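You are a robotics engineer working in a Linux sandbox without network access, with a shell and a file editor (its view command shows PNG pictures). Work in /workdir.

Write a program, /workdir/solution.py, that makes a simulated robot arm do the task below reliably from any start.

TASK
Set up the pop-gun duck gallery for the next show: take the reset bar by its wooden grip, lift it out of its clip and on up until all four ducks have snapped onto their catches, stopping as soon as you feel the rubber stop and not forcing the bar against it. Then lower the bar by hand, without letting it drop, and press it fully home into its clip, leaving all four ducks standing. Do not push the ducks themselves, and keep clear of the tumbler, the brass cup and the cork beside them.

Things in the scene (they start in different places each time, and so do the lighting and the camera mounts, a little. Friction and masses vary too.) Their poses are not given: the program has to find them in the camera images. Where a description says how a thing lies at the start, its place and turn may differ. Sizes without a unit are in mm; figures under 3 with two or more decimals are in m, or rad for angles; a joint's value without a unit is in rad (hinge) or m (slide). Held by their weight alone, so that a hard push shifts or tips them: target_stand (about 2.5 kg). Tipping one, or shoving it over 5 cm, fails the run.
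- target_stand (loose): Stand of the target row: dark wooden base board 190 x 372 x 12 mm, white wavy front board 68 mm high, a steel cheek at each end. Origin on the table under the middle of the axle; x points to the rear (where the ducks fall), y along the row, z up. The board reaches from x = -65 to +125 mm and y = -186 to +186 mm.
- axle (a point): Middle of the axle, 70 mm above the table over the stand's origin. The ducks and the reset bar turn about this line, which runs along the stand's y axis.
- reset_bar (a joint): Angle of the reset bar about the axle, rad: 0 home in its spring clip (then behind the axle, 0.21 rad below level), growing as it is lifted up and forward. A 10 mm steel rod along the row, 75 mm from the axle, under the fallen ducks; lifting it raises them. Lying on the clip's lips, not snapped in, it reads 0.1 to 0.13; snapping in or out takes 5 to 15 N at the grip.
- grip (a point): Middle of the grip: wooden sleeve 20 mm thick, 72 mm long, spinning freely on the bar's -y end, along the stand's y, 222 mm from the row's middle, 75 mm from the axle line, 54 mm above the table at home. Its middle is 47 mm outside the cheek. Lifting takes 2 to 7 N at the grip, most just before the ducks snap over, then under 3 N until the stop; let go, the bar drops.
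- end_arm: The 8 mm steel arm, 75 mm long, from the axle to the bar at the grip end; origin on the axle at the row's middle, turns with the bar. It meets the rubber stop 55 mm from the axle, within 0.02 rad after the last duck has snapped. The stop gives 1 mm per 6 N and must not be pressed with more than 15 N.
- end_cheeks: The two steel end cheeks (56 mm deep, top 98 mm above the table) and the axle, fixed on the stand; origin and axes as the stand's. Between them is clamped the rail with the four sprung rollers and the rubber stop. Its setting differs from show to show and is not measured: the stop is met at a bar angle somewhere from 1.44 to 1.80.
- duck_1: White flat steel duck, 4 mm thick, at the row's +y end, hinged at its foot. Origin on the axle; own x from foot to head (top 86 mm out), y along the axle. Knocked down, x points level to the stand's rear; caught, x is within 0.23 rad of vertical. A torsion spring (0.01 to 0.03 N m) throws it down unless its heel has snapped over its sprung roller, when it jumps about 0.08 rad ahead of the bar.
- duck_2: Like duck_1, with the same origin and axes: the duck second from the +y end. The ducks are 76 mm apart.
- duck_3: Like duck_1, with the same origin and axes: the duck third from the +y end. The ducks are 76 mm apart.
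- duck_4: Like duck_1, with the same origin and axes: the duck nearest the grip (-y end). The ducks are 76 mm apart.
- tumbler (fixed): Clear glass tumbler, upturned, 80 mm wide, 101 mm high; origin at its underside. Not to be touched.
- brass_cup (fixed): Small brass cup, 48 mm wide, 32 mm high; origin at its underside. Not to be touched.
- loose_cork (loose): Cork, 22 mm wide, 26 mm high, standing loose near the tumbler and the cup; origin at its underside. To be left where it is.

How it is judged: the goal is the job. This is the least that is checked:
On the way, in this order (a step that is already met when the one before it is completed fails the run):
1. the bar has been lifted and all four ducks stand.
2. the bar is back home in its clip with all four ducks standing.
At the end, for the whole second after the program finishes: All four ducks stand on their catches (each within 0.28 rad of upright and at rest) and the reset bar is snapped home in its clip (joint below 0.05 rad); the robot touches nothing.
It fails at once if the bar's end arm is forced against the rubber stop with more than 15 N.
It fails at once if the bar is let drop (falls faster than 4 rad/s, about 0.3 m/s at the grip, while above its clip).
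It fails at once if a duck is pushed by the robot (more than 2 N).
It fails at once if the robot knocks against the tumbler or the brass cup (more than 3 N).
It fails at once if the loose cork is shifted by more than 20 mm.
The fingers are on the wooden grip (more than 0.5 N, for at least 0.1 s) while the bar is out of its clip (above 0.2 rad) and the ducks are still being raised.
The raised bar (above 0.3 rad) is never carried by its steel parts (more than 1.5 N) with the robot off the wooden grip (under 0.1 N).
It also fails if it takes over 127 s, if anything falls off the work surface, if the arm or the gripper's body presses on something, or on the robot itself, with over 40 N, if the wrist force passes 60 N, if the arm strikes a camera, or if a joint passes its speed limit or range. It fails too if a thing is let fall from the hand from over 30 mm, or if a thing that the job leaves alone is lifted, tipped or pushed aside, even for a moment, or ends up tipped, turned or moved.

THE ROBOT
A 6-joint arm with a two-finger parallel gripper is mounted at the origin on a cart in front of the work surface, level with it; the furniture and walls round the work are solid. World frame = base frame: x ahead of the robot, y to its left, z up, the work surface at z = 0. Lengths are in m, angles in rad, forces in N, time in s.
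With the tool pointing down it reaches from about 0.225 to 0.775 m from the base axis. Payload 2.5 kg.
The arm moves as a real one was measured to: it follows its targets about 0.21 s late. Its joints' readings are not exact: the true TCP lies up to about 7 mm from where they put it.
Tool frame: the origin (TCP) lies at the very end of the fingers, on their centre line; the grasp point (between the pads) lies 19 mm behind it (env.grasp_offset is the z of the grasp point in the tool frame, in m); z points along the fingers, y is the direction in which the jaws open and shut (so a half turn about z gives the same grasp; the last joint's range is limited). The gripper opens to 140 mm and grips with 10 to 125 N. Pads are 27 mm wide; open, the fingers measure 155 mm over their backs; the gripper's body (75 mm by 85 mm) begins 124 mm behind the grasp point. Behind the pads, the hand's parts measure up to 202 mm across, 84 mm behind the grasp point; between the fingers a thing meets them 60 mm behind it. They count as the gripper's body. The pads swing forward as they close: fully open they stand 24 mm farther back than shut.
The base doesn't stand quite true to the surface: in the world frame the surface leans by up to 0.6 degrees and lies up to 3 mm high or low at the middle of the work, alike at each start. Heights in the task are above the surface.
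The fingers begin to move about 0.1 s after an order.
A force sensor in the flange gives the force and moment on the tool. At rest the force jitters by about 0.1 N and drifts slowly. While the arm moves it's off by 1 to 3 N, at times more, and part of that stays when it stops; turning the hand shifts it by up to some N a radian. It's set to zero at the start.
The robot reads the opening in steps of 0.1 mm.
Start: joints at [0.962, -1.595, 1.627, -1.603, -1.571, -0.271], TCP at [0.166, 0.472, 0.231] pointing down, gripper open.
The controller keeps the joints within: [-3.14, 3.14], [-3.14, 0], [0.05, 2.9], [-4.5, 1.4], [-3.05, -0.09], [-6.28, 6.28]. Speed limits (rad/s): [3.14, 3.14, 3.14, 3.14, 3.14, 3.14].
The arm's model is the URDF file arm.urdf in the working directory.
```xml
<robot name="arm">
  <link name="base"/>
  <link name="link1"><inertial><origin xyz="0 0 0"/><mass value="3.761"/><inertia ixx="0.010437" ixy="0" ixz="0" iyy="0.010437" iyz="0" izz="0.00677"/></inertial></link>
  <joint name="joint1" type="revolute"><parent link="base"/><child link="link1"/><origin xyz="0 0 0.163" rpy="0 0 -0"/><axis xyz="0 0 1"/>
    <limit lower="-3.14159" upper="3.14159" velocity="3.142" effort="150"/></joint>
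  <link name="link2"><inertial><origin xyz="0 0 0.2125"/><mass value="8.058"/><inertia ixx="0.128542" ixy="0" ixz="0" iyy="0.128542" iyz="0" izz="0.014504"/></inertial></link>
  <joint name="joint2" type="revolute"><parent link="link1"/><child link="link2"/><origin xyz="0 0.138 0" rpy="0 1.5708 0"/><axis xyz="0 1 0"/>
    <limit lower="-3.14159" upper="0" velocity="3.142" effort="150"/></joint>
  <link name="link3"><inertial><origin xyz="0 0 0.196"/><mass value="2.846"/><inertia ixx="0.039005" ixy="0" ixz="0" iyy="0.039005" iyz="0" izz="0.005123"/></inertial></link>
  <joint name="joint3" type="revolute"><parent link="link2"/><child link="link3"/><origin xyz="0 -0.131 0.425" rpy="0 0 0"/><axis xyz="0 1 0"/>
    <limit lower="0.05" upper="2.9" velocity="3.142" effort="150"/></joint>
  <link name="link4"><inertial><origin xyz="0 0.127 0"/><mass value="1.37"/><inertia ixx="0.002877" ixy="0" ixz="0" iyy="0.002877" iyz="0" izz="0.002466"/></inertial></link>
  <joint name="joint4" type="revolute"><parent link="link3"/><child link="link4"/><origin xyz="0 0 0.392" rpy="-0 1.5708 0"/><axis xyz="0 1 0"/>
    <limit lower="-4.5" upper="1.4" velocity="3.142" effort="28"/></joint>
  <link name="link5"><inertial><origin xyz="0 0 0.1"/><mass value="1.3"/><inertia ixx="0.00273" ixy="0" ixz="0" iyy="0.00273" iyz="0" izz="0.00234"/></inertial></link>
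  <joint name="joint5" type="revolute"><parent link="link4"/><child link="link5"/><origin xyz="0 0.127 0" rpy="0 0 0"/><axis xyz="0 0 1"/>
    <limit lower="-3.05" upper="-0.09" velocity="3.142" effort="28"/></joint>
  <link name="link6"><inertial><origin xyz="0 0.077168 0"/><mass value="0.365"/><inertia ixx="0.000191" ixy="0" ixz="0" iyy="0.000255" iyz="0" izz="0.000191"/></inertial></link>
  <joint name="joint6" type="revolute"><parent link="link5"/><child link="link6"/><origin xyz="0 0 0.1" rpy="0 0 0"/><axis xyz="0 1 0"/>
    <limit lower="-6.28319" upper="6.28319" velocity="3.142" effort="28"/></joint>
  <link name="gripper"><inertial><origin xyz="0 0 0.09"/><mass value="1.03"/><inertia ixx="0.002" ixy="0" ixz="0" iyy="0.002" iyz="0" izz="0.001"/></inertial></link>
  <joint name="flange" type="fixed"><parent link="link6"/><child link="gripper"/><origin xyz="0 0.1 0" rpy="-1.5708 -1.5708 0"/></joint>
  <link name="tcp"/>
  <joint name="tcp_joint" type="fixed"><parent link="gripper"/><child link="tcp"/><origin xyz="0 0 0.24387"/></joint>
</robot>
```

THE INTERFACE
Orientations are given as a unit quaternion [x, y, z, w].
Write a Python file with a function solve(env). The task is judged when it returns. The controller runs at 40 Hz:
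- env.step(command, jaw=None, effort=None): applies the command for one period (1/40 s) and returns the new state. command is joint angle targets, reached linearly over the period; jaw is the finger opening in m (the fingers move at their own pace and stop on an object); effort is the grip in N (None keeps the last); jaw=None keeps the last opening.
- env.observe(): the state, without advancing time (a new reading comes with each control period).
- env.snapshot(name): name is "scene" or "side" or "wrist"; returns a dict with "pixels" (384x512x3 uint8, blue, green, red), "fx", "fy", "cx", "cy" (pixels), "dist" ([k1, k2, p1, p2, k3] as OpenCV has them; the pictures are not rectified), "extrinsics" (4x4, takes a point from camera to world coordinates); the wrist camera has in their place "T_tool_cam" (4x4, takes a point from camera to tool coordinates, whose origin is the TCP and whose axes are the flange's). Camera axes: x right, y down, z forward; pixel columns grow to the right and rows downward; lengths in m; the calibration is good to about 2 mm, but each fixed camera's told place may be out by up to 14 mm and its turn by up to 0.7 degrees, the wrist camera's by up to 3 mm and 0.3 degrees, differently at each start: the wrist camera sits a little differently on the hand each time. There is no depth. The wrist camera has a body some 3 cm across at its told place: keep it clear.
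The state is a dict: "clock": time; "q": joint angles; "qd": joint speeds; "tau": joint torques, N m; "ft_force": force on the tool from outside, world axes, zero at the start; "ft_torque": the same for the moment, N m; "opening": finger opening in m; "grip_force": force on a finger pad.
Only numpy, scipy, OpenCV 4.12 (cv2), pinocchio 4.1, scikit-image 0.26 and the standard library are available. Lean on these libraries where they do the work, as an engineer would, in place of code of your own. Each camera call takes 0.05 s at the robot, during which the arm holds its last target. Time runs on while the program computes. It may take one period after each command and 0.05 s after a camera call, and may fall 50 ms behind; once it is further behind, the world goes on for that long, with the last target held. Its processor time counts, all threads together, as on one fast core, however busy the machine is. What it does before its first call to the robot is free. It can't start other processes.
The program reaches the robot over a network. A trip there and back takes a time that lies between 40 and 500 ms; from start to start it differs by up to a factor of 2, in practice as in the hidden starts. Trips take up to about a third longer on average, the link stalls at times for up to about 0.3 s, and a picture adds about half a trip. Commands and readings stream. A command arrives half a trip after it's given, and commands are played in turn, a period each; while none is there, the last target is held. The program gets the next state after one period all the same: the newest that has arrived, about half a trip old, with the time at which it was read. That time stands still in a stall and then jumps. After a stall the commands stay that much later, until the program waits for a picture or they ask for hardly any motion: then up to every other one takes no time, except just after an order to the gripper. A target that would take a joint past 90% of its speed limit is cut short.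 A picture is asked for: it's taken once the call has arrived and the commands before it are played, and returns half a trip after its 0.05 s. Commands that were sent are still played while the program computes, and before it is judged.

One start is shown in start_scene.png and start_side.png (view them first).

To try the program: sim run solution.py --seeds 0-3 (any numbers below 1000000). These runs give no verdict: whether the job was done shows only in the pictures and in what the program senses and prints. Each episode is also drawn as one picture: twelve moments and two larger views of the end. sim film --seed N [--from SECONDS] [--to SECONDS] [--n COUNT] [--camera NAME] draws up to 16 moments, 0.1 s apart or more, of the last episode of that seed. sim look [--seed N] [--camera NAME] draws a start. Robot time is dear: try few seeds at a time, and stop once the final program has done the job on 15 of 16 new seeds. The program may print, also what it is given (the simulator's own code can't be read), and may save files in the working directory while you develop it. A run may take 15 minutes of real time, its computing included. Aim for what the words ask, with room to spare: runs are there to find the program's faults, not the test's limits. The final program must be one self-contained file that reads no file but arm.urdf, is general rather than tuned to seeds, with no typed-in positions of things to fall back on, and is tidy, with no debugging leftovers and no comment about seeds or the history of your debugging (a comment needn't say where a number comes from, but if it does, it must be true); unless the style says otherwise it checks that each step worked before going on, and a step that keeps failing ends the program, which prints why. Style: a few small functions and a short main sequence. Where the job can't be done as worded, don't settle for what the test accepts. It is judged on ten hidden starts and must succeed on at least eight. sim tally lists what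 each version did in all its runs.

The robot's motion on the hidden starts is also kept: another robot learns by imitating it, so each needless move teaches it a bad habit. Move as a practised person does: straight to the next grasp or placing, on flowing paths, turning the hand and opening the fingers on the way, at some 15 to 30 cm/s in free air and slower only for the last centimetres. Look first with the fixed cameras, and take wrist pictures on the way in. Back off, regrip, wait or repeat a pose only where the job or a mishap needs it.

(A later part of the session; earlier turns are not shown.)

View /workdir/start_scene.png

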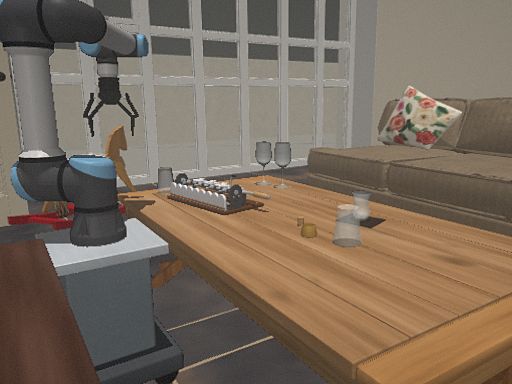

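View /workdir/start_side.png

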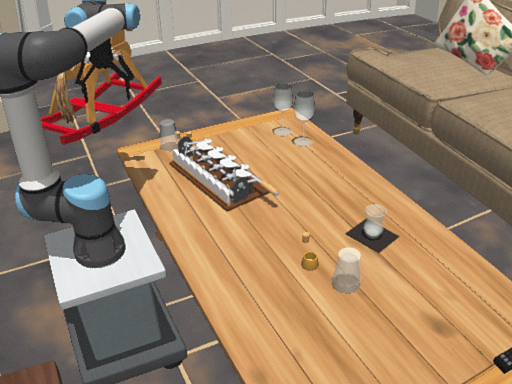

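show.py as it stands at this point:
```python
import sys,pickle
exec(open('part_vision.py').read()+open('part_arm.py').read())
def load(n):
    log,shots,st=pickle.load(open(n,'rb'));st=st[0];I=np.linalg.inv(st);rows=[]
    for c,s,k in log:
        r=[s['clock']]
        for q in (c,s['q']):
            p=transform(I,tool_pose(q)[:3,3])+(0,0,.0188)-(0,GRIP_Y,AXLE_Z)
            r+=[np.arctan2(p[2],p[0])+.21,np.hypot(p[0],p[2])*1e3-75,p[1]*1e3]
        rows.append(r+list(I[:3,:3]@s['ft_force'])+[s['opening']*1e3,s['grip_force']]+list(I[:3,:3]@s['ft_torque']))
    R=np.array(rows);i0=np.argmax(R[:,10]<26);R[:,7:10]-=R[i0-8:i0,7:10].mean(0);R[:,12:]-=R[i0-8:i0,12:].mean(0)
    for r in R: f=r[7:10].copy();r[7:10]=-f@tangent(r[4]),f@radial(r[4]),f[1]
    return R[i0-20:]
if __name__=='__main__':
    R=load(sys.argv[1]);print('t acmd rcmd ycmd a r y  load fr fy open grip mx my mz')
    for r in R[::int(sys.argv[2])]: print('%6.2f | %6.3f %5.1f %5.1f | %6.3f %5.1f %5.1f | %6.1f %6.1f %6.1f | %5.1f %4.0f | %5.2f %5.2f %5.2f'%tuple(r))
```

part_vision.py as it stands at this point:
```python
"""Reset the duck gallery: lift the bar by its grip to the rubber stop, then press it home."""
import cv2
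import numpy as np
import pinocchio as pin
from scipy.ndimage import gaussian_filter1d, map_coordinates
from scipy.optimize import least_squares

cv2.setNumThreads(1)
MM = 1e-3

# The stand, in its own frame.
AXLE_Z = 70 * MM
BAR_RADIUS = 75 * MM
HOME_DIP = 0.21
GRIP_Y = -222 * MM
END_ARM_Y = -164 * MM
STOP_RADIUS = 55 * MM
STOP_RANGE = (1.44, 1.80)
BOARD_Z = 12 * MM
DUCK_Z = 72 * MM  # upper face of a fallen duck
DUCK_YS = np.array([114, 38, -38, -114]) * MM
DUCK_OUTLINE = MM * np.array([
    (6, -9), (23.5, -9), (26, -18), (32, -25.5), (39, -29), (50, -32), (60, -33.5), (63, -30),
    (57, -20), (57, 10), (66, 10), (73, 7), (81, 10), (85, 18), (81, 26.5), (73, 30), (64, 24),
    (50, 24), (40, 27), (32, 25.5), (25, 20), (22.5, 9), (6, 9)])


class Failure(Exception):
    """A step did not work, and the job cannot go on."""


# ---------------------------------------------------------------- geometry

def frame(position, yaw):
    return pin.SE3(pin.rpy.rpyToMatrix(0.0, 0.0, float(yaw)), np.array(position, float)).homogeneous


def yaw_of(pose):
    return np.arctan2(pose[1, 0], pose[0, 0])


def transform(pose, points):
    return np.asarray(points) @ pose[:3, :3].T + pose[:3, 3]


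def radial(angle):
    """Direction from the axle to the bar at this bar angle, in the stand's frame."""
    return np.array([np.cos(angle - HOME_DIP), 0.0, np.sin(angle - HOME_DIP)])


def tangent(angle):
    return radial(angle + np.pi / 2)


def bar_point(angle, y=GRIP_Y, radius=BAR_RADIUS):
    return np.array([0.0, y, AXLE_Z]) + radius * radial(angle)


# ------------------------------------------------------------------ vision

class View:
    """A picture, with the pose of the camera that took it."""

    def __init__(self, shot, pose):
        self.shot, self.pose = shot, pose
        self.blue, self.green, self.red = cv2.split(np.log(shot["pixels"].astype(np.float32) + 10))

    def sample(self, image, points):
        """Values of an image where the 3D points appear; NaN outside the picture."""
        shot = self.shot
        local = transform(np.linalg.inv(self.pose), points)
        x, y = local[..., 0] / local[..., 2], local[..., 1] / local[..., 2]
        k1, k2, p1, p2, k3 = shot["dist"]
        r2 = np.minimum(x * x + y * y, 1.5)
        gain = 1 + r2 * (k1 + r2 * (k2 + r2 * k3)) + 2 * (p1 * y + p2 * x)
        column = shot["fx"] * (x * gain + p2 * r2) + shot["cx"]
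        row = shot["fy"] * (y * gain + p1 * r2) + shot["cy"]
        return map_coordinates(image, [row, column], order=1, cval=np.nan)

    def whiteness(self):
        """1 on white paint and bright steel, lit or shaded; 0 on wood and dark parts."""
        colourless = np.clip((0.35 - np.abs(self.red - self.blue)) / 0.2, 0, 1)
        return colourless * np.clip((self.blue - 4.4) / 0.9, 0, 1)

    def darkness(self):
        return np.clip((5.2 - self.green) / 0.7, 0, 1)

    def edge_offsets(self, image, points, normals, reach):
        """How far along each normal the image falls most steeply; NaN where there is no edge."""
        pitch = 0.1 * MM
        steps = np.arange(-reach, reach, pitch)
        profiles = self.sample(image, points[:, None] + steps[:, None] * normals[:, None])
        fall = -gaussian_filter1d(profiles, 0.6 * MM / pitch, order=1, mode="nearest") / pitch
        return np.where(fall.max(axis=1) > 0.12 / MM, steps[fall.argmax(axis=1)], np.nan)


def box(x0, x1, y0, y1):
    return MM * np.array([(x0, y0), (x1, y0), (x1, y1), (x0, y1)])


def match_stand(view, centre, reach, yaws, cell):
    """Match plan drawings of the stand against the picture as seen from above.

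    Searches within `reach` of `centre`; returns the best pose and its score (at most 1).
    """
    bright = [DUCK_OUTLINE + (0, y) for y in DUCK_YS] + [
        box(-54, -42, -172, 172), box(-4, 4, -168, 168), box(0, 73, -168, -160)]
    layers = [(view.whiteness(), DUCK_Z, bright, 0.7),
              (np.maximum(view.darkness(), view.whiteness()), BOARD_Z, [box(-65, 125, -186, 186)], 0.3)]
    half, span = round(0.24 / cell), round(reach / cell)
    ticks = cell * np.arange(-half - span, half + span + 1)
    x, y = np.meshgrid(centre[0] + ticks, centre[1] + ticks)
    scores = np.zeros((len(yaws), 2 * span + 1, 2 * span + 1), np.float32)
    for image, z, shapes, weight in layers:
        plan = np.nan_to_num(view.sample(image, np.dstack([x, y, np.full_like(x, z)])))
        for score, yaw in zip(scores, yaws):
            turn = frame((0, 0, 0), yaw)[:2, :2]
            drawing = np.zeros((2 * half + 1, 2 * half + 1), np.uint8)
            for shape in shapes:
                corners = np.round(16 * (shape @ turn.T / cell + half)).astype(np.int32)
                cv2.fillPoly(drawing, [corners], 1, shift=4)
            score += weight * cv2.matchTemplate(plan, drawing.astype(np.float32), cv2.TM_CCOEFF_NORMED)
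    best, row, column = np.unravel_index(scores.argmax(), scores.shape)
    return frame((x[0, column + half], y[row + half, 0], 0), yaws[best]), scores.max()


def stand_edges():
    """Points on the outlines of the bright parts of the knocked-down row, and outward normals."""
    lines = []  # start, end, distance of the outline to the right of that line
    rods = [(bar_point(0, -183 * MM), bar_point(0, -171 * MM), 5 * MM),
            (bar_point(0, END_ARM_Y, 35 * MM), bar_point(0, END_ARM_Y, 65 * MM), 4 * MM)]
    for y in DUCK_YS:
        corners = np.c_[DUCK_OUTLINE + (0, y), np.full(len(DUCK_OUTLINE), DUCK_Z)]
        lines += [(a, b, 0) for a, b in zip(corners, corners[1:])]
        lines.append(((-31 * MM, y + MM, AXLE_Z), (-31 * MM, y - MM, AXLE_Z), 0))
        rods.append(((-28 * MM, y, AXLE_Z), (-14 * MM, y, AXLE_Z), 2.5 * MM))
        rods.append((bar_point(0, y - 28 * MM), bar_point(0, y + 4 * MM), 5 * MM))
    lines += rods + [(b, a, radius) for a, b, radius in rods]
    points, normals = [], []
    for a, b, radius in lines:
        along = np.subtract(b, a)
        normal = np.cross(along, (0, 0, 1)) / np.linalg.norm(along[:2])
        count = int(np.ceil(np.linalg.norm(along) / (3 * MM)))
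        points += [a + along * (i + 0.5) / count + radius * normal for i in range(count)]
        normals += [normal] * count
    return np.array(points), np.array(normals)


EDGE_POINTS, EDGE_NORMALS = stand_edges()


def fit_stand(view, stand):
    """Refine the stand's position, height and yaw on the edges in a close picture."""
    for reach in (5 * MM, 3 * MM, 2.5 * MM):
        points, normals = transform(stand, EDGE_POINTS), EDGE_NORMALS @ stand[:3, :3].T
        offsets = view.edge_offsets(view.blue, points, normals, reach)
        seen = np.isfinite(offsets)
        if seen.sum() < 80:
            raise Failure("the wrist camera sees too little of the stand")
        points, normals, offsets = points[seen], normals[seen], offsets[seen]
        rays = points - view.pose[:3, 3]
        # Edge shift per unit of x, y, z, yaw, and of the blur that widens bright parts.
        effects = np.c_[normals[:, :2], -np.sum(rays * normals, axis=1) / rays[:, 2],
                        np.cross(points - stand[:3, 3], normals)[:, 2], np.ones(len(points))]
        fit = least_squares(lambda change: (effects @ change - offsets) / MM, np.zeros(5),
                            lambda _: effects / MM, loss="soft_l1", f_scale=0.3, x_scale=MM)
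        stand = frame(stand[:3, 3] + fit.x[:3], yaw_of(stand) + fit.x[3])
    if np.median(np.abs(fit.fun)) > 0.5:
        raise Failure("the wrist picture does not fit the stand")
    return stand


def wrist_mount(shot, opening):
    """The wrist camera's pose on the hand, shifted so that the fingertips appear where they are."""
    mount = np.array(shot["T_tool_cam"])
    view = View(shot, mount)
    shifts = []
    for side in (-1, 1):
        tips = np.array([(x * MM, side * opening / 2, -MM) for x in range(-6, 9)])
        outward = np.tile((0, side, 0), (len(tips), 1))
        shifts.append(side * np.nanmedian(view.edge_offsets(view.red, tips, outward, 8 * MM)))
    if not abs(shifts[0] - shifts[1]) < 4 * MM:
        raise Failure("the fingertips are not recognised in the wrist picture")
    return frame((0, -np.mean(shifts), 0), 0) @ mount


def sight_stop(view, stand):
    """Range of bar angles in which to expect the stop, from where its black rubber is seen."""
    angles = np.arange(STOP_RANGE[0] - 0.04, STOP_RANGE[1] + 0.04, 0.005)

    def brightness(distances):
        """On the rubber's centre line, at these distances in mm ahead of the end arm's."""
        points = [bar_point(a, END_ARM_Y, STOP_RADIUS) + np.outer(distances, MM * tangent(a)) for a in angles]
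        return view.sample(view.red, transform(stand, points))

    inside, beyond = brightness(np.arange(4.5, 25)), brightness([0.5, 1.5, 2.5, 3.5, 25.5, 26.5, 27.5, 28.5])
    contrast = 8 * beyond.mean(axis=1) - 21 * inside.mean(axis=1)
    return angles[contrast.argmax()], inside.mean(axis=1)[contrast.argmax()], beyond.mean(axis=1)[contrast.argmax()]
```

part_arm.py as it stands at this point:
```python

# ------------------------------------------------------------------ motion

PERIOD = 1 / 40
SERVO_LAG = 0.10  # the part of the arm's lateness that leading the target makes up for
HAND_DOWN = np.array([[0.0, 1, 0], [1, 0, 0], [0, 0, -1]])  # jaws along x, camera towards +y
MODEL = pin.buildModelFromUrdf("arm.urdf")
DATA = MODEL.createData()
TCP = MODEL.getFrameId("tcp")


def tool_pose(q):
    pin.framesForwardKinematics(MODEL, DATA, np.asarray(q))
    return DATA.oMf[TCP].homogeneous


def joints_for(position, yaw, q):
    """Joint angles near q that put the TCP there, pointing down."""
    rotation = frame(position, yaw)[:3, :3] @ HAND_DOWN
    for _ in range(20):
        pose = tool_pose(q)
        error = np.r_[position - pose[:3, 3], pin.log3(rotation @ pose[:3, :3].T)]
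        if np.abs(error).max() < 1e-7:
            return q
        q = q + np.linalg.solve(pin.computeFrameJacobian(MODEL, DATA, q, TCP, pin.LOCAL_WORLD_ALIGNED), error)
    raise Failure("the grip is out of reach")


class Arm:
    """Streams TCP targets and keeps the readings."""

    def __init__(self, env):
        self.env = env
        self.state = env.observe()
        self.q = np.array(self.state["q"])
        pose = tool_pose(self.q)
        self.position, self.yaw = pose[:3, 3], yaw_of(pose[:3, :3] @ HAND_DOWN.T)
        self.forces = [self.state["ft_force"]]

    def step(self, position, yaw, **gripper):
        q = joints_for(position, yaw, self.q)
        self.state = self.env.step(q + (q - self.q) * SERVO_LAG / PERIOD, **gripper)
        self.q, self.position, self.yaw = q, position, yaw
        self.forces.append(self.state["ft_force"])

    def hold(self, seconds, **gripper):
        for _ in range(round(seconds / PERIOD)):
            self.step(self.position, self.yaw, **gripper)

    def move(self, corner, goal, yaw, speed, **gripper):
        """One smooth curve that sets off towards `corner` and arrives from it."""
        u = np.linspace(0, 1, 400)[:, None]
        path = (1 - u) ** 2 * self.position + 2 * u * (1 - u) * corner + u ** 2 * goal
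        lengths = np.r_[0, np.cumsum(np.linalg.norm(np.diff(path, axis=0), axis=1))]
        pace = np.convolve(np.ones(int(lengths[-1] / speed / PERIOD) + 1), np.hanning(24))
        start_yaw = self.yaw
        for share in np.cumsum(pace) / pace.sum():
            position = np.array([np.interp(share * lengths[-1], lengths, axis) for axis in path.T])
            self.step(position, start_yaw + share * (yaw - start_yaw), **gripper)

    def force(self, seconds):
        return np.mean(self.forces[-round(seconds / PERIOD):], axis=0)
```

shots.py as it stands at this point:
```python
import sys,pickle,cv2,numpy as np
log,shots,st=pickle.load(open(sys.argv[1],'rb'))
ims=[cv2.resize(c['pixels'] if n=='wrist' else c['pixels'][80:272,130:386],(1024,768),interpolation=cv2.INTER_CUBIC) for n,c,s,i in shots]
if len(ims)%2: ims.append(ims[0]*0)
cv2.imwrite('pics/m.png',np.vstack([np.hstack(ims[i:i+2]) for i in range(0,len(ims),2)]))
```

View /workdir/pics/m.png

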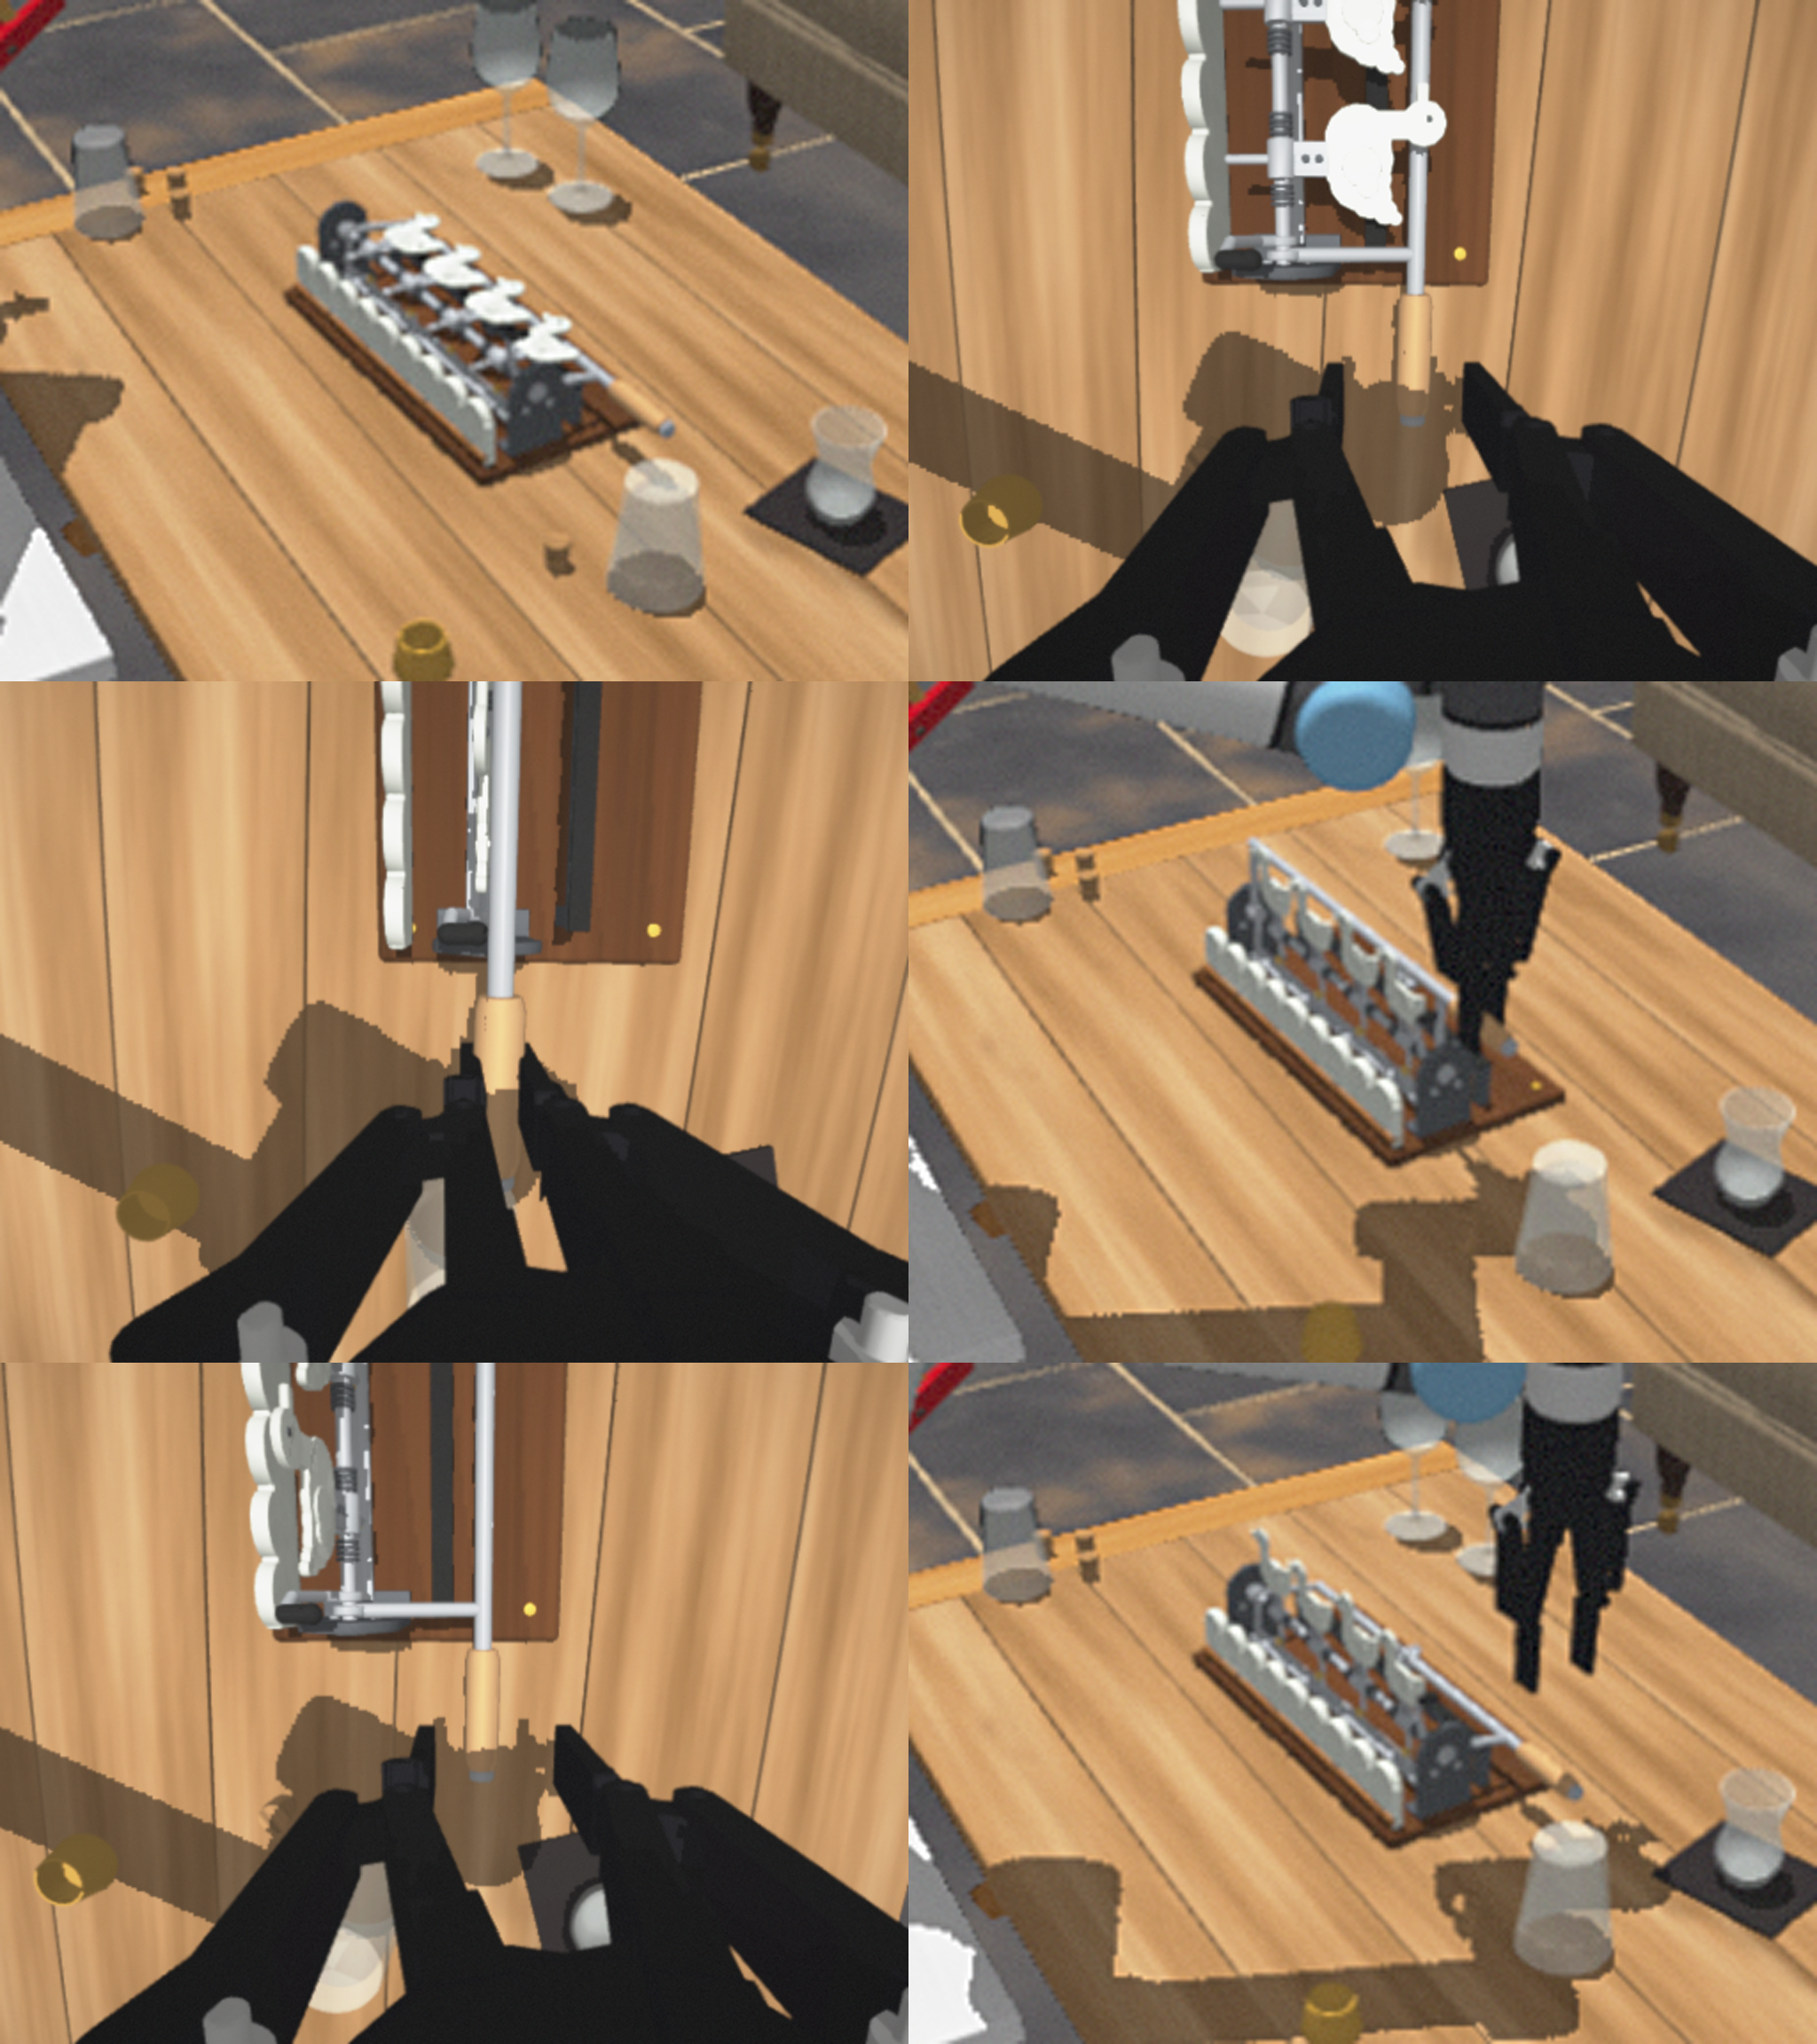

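```bash
cd /workdir; python3 - <<'E'
from show import *
for n in (1,2,3):
    R=load(f'data/exp{n}.pkl');R=R[R[:,11]>5]
    f=np.array([-r[7]*tangent(r[4])+r[8]*radial(r[4]) for r in R])
    c=np.linalg.lstsq(np.c_[R[:,13],f[:,2],np.ones(len(R))],f[:,0],rcond=None)[0];print(1/c[0],c)
E
python3 - <<'E'
v=open('part_vision.py').read()
v=v[:v.index('def sight_stop')]+'''def sight_stop(view, stand):
    """The bar angle at which to expect the stop, from where its black rubber is seen."""
    angles = np.arange(STOP_RANGE[0] - 0.04, STOP_RANGE[1] + 0.04, 0.005)
    black = np.clip((4.9 - view.red - 1.5 * np.abs(view.red - view.blue)) / 0.5, 0, 1)

    def blackness(distances):
        """Along the rubber's centre line, at these distances in mm ahead of the end arm's."""
        points = [bar_point(a, END_ARM_Y, STOP_RADIUS) + np.outer(distances, MM * tangent(a)) for a in angles]
        return view.sample(black, transform(stand, points))

    rubber, beyond = blackness(np.arange(5, 25)), blackness([0, 1, 2, 3, 4, 25, 26, 27, 28, 29])
    best = np.argmax(rubber.sum(axis=1) - beyond.sum(axis=1))
    if not rubber[best].mean() - beyond[best].mean() > 0.3:
        raise Failure("the rubber stop cannot be made out")
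    return angles[best]


def fallen_ducks(view, stand):
    """Numbers of the ducks whose white body is seen lying level."""
    body = np.array([(x * MM, y * MM, DUCK_Z) for x in range(34, 54, 3) for y in range(-18, 6, 3)])
    patches = view.sample(view.whiteness(), transform(stand, [body + (0, y, 0) for y in DUCK_YS]))
    return [number for number, patch in enumerate(patches, 1) if not np.mean(patch) < 0.2]

'''
a=open('part_arm.py').read()
a=a.replace('''        self.forces = [self.state["ft_force"]]\n''','').replace('''        self.forces.append(self.state["ft_force"])\n''','').replace('keeps the readings','keeps the newest reading')
a=a[:a.index('    def force(')]+'''    def wrench(self):
        return np.array([self.state["ft_force"], self.state["ft_torque"]])

    def wrist_picture(self):
        self.hold(0.1)
        shot = self.env.snapshot("wrist")
        self.state = self.env.observe()
        return shot


class HeldBar:
    """The bar in the hand: turns it about the axle, and feels what it resists with.

    The grip spins, so the hand stays upright. The loose stand would swivel if it were merely
    pushed at its end: the hand twists a little against that, and gives along the end arm so as
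    to pull slightly at mid-swing and to bear down at the top.
    """

    def __init__(self, arm, stand, stop, tare):
        self.arm, self.stand, self.stop, self.tare = arm, stand, stop, tare
        self.drop = np.array([0, 0, arm.env.grasp_offset])
        self.target = self.speed = self.give_radial = self.give_y = 0.0
        self.feel()

    def feel(self):
        """Update the bar's angle, the force on the hand and the load that opposes lifting."""
        grip = transform(np.linalg.inv(self.stand), tool_pose(self.arm.state["q"])[:3, 3]) - self.drop
        self.angle = np.arctan2(grip[2] - AXLE_Z, grip[0]) + HOME_DIP
        self.force, moment = (self.arm.wrench() - self.tare) @ self.stand[:3, :3]
        self.force[0] = -moment[1] / SENSOR_LEVER  # in motion the moment is the quieter reading
        self.load = -self.force @ tangent(self.angle)

    def turn(self, speed):
        """Move the grip along its arc for one period, easing towards this speed (lifting is positive)."""
        self.speed += np.clip(speed - self.speed, -SWING_ACCELERATION * PERIOD, SWING_ACCELERATION * PERIOD)
        self.target += self.speed * PERIOD / BAR_RADIUS
        self.give_radial += GIVE * PERIOD * (self.force @ radial(self.angle) - np.interp(self.angle, *BEARING))
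        self.give_y += GIVE / 2 * PERIOD * self.force[1]
        radius = BAR_RADIUS + self.give_radial - np.interp(self.target, *BEARING) / ARM_STIFFNESS
        grip = bar_point(self.target, GRIP_Y + self.give_y, radius)
        twist = np.interp(self.target, (0.6, self.stop - 0.22), (0, TWIST))
        self.arm.step(transform(self.stand, grip + self.drop), yaw_of(self.stand) + twist)
        self.feel()


# ----------------------------------------------------------------- the job

def find_stand(env):
    """Rough pose of the stand, searched for all over the table in a fixed camera's picture."""
    for camera in ("side", "scene"):
        shot = env.snapshot(camera)
        stand, score = match_stand(View(shot, shot["extrinsics"]), (0.5, 0), 0.5,
                                   np.radians(np.arange(-180, 180, 4)), 8 * MM)
        if score > 0.55:
            return stand
    raise Failure("the fixed cameras do not find the stand")


def approach(arm, stand):
    """Go over the grip and look; returns the stand's pose, the stop's angle and the camera's mount."""
    above = transform(stand, LOOK_POINT)
    arm.move(np.r_[above[:2], arm.position[2]], above, yaw_of(stand), 0.28, jaw=JAW_OPEN)
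    shot = arm.wrist_picture()
    mount = wrist_mount(shot, arm.state["opening"])
    view = View(shot, tool_pose(arm.q) @ mount)
    stand, _ = match_stand(view, stand[:2, 3], 0.045, yaw_of(stand) + np.radians(np.arange(-6, 7, 1.5)), 3 * MM)
    stand = fit_stand(view, stand)
    return stand, sight_stop(view, stand), mount


def take_grip(arm, stand, stop):
    goal = transform(stand, bar_point(0) + (0, 0, arm.env.grasp_offset))
    arm.move(np.r_[goal[:2], 0.7 * arm.position[2] + 0.3 * goal[2]], goal, yaw_of(stand), 0.2)
    untouched = [arm.wrench()]
    for _ in range(round(2.5 / PERIOD)):
        arm.hold(PERIOD, jaw=0.0, effort=GRIP_FORCE)
        if arm.state["opening"] > 30 * MM:
            untouched.append(arm.wrench())
        elif arm.state["grip_force"] > GRIP_FORCE / 2 and 12 * MM < arm.state["opening"] < 22 * MM:
            return HeldBar(arm, stand, stop, np.mean(untouched[-4:], axis=0))
    let_go(arm, stand)
    raise Failure("the fingers did not close on the grip")


def lift_to_stop(bar):
    """Lift, slowing to a creep where the stop was seen; True once it is felt.

    The load peaks as the heels climb their rollers, dies away as they go over, and rises
    again at the rubber.
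    """
    peak, trough = -np.inf, np.inf
    while bar.target < bar.stop + 0.25 and np.linalg.norm(bar.force) < JAM_FORCE:
        closing = 1.5 * BAR_RADIUS * (bar.stop - 0.01 - bar.target)
        bar.turn(np.clip(closing, CREEP_SPEED, CLIP_SPEED if bar.target < CLIP_ANGLE else SWING_SPEED))
        if bar.angle < bar.stop - 0.2:
            continue
        peak = max(peak, bar.load)
        if bar.load < min(peak - 1.0, SNAPPED_LOAD):
            trough = min(trough, bar.load)
        if bar.load > trough + STOP_TOUCH:
            return True
        if bar.load > LOAD_LIMIT:
            break
    return False


def press_home(bar):
    """Lower the bar and press it through the clip; True once it is felt to bottom at home."""
    while bar.target > -0.06 and np.linalg.norm(bar.force) < JAM_FORCE:
        bar.turn(-np.interp(bar.target, (0.0, 0.05, CLIP_ANGLE, 0.45),
                            (CREEP_SPEED / 2, CLIP_SPEED, CLIP_SPEED, SWING_SPEED)))
        if bar.angle < 0.03 and bar.load < -HOME_PRESS:
            return True
    return False


def let_go(arm, stand):
    """Open the fingers and draw back to where the wrist camera sees the whole row."""
    arm.hold(0.2, jaw=JAW_OPEN)
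    goal = transform(stand, CHECK_POINT)
    arm.move(np.r_[arm.position[:2], goal[2]], goal, yaw_of(stand), 0.25)


def reset_gallery(env):
    arm = Arm(env)
    stand, stop, mount = approach(arm, find_stand(env))
    for _ in range(2):
        bar = take_grip(arm, stand, stop)
        outcome = "Stop felt" if lift_to_stop(bar) else "Stop not felt; lift given up"
        print(f"{outcome} at {bar.angle:.3f} rad (seen at {stop:.3f}).")
        home = press_home(bar)
        if bar.angle > CLIP_ANGLE:
            raise Failure("the bar jammed on the way down; it is kept in the hand")
        let_go(arm, stand)
        fallen = fallen_ducks(View(arm.wrist_picture(), tool_pose(arm.q) @ mount), stand)
        print(f"Bar {'home' if home else 'not home'} at {bar.angle:.3f} rad; ducks down: {fallen or 'none'}.")
        if home and not fallen:
            return
    raise Failure("the gallery is not set after two tries")


def solve(env):
    try:
        reset_gallery(env)
    except Failure as reason:
        print(f"Stopped: {reason}.")
'''
# gather the constants at the top
i=a.index('PERIOD = 1');j=a.index('def tool_pose')
consts='# The robot.\n'+a[i:j].rstrip()+'''
SENSOR_LEVER = 0.30  # moment read per unit of sideways force at the grasp point
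ARM_STIFFNESS = 9 / MM

# The handling. Points are TCP positions in the stand's frame; forces are at the grip.
LOOK_POINT = np.array([73, -210, 150]) * MM
CHECK_POINT = np.array([45, -80, 230]) * MM
JAW_OPEN = 50 * MM
GRIP_FORCE = 70.0
SWING_SPEED, CLIP_SPEED, CREEP_SPEED = 90 * MM, 25 * MM, 2 * MM
SWING_ACCELERATION = 0.25
CLIP_ANGLE = 0.15
GIVE = 0.1 * MM  # yielding speed per N
BEARING = ((0, 0.4, 1.0, 1.3, 1.5, 1.65), (0, -1, -3, -3, 2, 7))  # push towards the axle, by bar angle
TWIST = 0.03
SNAPPED_LOAD, STOP_TOUCH, LOAD_LIMIT = 3.0, 0.8, 8.5
HOME_PRESS, JAM_FORCE = 2.0, 28.0

'''
a=a[:i]+a[j:]
v=v.replace('\n\nclass Failure','\n'+consts+'\nclass Failure')
open('solution.py','w').write(v+a)
E
sed -i "s/^exec(open.*/exec(open('solution.py').read())/" show.py
cat > rep.py <<'E'
import re,shutil,os
from show import *
txt=open(sys.argv[1]).read();tiles=[]
for seed,f in re.findall(r'seed (\d+): .*?LOG (\S+)',txt,re.S):
    n=f'data/r{seed}.pkl';shutil.copy(f,n)
    log,shots,st=pickle.load(open(n,'rb'))
    im=np.full((384,700,3),255,np.uint8)
    try:
        R=load(n);g=R[R[:,11]>5];top=g[:,4].argmax();up,dn=g[:top+1],g[top:]
        fz=-g[:,7]*np.cos(g[:,4]-.21)+g[:,8]*np.sin(g[:,4]-.21);L=-g[:,13]/.3*np.sin(g[:,4]-.21)-fz*np.cos(g[:,4]-.21)
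        near=g[:,4]>g[top,4]-.04
        _,c,s,i=shots[1];m=wrist_mount(c,s['opening']);v0=View(c,tool_pose(log[i-1][0])@m);_,c,s,i=shots[-1];v1=View(c,tool_pose(log[i-1][0])@m)
        def barx(v,ys):
            P=transform(st[0],[(.125,y*MM,.012) for y in ys]);N=np.tile(-st[0][:3,0],(len(P),1));return -np.nanmedian(v.edge_offsets(v.green,P,N,.015))*1e3
        print(f'{seed}: T {log[-1][1]["clock"]:.1f} snap {shots[0][2]["clock"]:.2f} out {L[:top][up[:,4]<.12].max():.1f} hump {L[:top][up[:,4]>g[top,4]-.35].max():.1f} stopN {(L[top-8:top+8].max()-L[:top][near[:top]].min())*75/55:.1f} in {L[top:][dn[:,4]>.05].min():.1f} home {L[top:].min():.1f} fr {g[:,8].min():.1f} {g[:,8].max():.1f} fzup {-fz.min():.1f} edge0 {barx(v0,range(-170,-100,5)):.1f} edge1 {barx(v1,range(-90,-40,5)):.1f} {barx(v1,range(80,130,5)):.1f} z {st[0][2,3]*1e3:.1f} mount {(m-c["T_tool_cam"])[1,3]*1e3:.1f}')
        for y in range(-15,16,5): cv2.line(im,(0,192-y*12),(700,192-y*12),(200,200,200) if y else (0,0,0))
        for y,col in ((L,(0,0,255)),(g[:,8],(255,0,0)),(g[:,4]*8,(0,150,0)),(g[:,14]*10,(200,0,200))):
            cv2.polylines(im,[np.c_[(g[:,0]-g[0,0])*55,192-y*12].astype(np.int32)],False,col,1,cv2.LINE_AA)
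    except Exception as e: print(seed,repr(e))
    cv2.putText(im,seed,(5,20),0,.7,0,2)
    tiles.append(np.hstack([cv2.resize(shots[1][1]['pixels'][20:212,130:350],None,fx=2,fy=2,interpolation=cv2.INTER_CUBIC),shots[-1][1]['pixels'][:,130:400],im]))
cv2.imwrite('pics/m.png',np.vstack(tiles))
E
cat > go.sh <<'E'
cat solution.py logwrap.py > dev.py; sim run dev.py --seeds $1 > out.txt; grep -v -e LOG -e printed -e drawn out.txt; python3 rep.py out.txt
E
bash go.sh 0-3
```

View /workdir/pics/m.png

```text
-0.2429393193208325 [-4.11625423  0.10112584  0.54125539]
-0.3277711506413775 [-3.05090914  0.05398679 -0.10023874]
-0.32364365805498246 [-3.089818    0.00847486 -0.33516393]
seed 0: ran (23.81 s, 0.07 s of it while the program computed)
  peaks (forces smoothed over 0.04 s; joint_speed as a share of its limit): {'wrist_N': 11.01, 'joint_speed': 0.26}
    Stop felt at 1.873 rad (seen at 1.745).
    Bar home at -0.002 rad; ducks down: none.
seed 1: ran (5.54 s, 0.13 s of it while the program computed)
  peaks (forces smoothed over 0.04 s; joint_speed as a share of its limit): {'wrist_N': 1.53, 'joint_speed': 0.33}
    Stopped: the rubber stop cannot be made out.
seed 2: ran (21.34 s, 0.13 s of it while the program computed)
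  peaks (forces smoothed over 0.04 s; joint_speed as a share of its limit): {'wrist_N': 12.02, 'joint_speed': 0.28}
    Stop felt at 1.753 rad (seen at 1.680).
    Bar home at -0.004 rad; ducks down: none.
seed 3: ran (17.45 s, 0.08 s of it while the program computed)
  peaks (forces smoothed over 0.04 s; joint_speed as a share of its limit): {'wrist_N': 8.3, 'joint_speed': 0.23}
    Stop felt at 1.512 rad (seen at 1.520).
    Bar home at 0.001 rad; ducks down: none.
4 run
0 IndexError('boolean index did not match indexed array along axis 0; size of axis is 435 but size of corresponding boolean axis is 436')
1 ValueError('attempt to get argmax of an empty sequence')
2 IndexError('boolean index did not match indexed array along axis 0; size of axis is 349 but size of corresponding boolean axis is 350')
3 IndexError('boolean index did not match indexed array along axis 0; size of axis is 205 but size of corresponding boolean axis is 206')
/workdir/show.py:11: RuntimeWarning: Mean of empty slice.
  R=np.array(rows);i0=np.argmax(R[:,10]<26);R[:,7:10]-=R[i0-8:i0,7:10].mean(0);R[:,12:]-=R[i0-8:i0,12:].mean(0)
numpy/_core/_methods.py:136: RuntimeWarning: invalid value encountered in divide
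  ret = um.true_divide(
```

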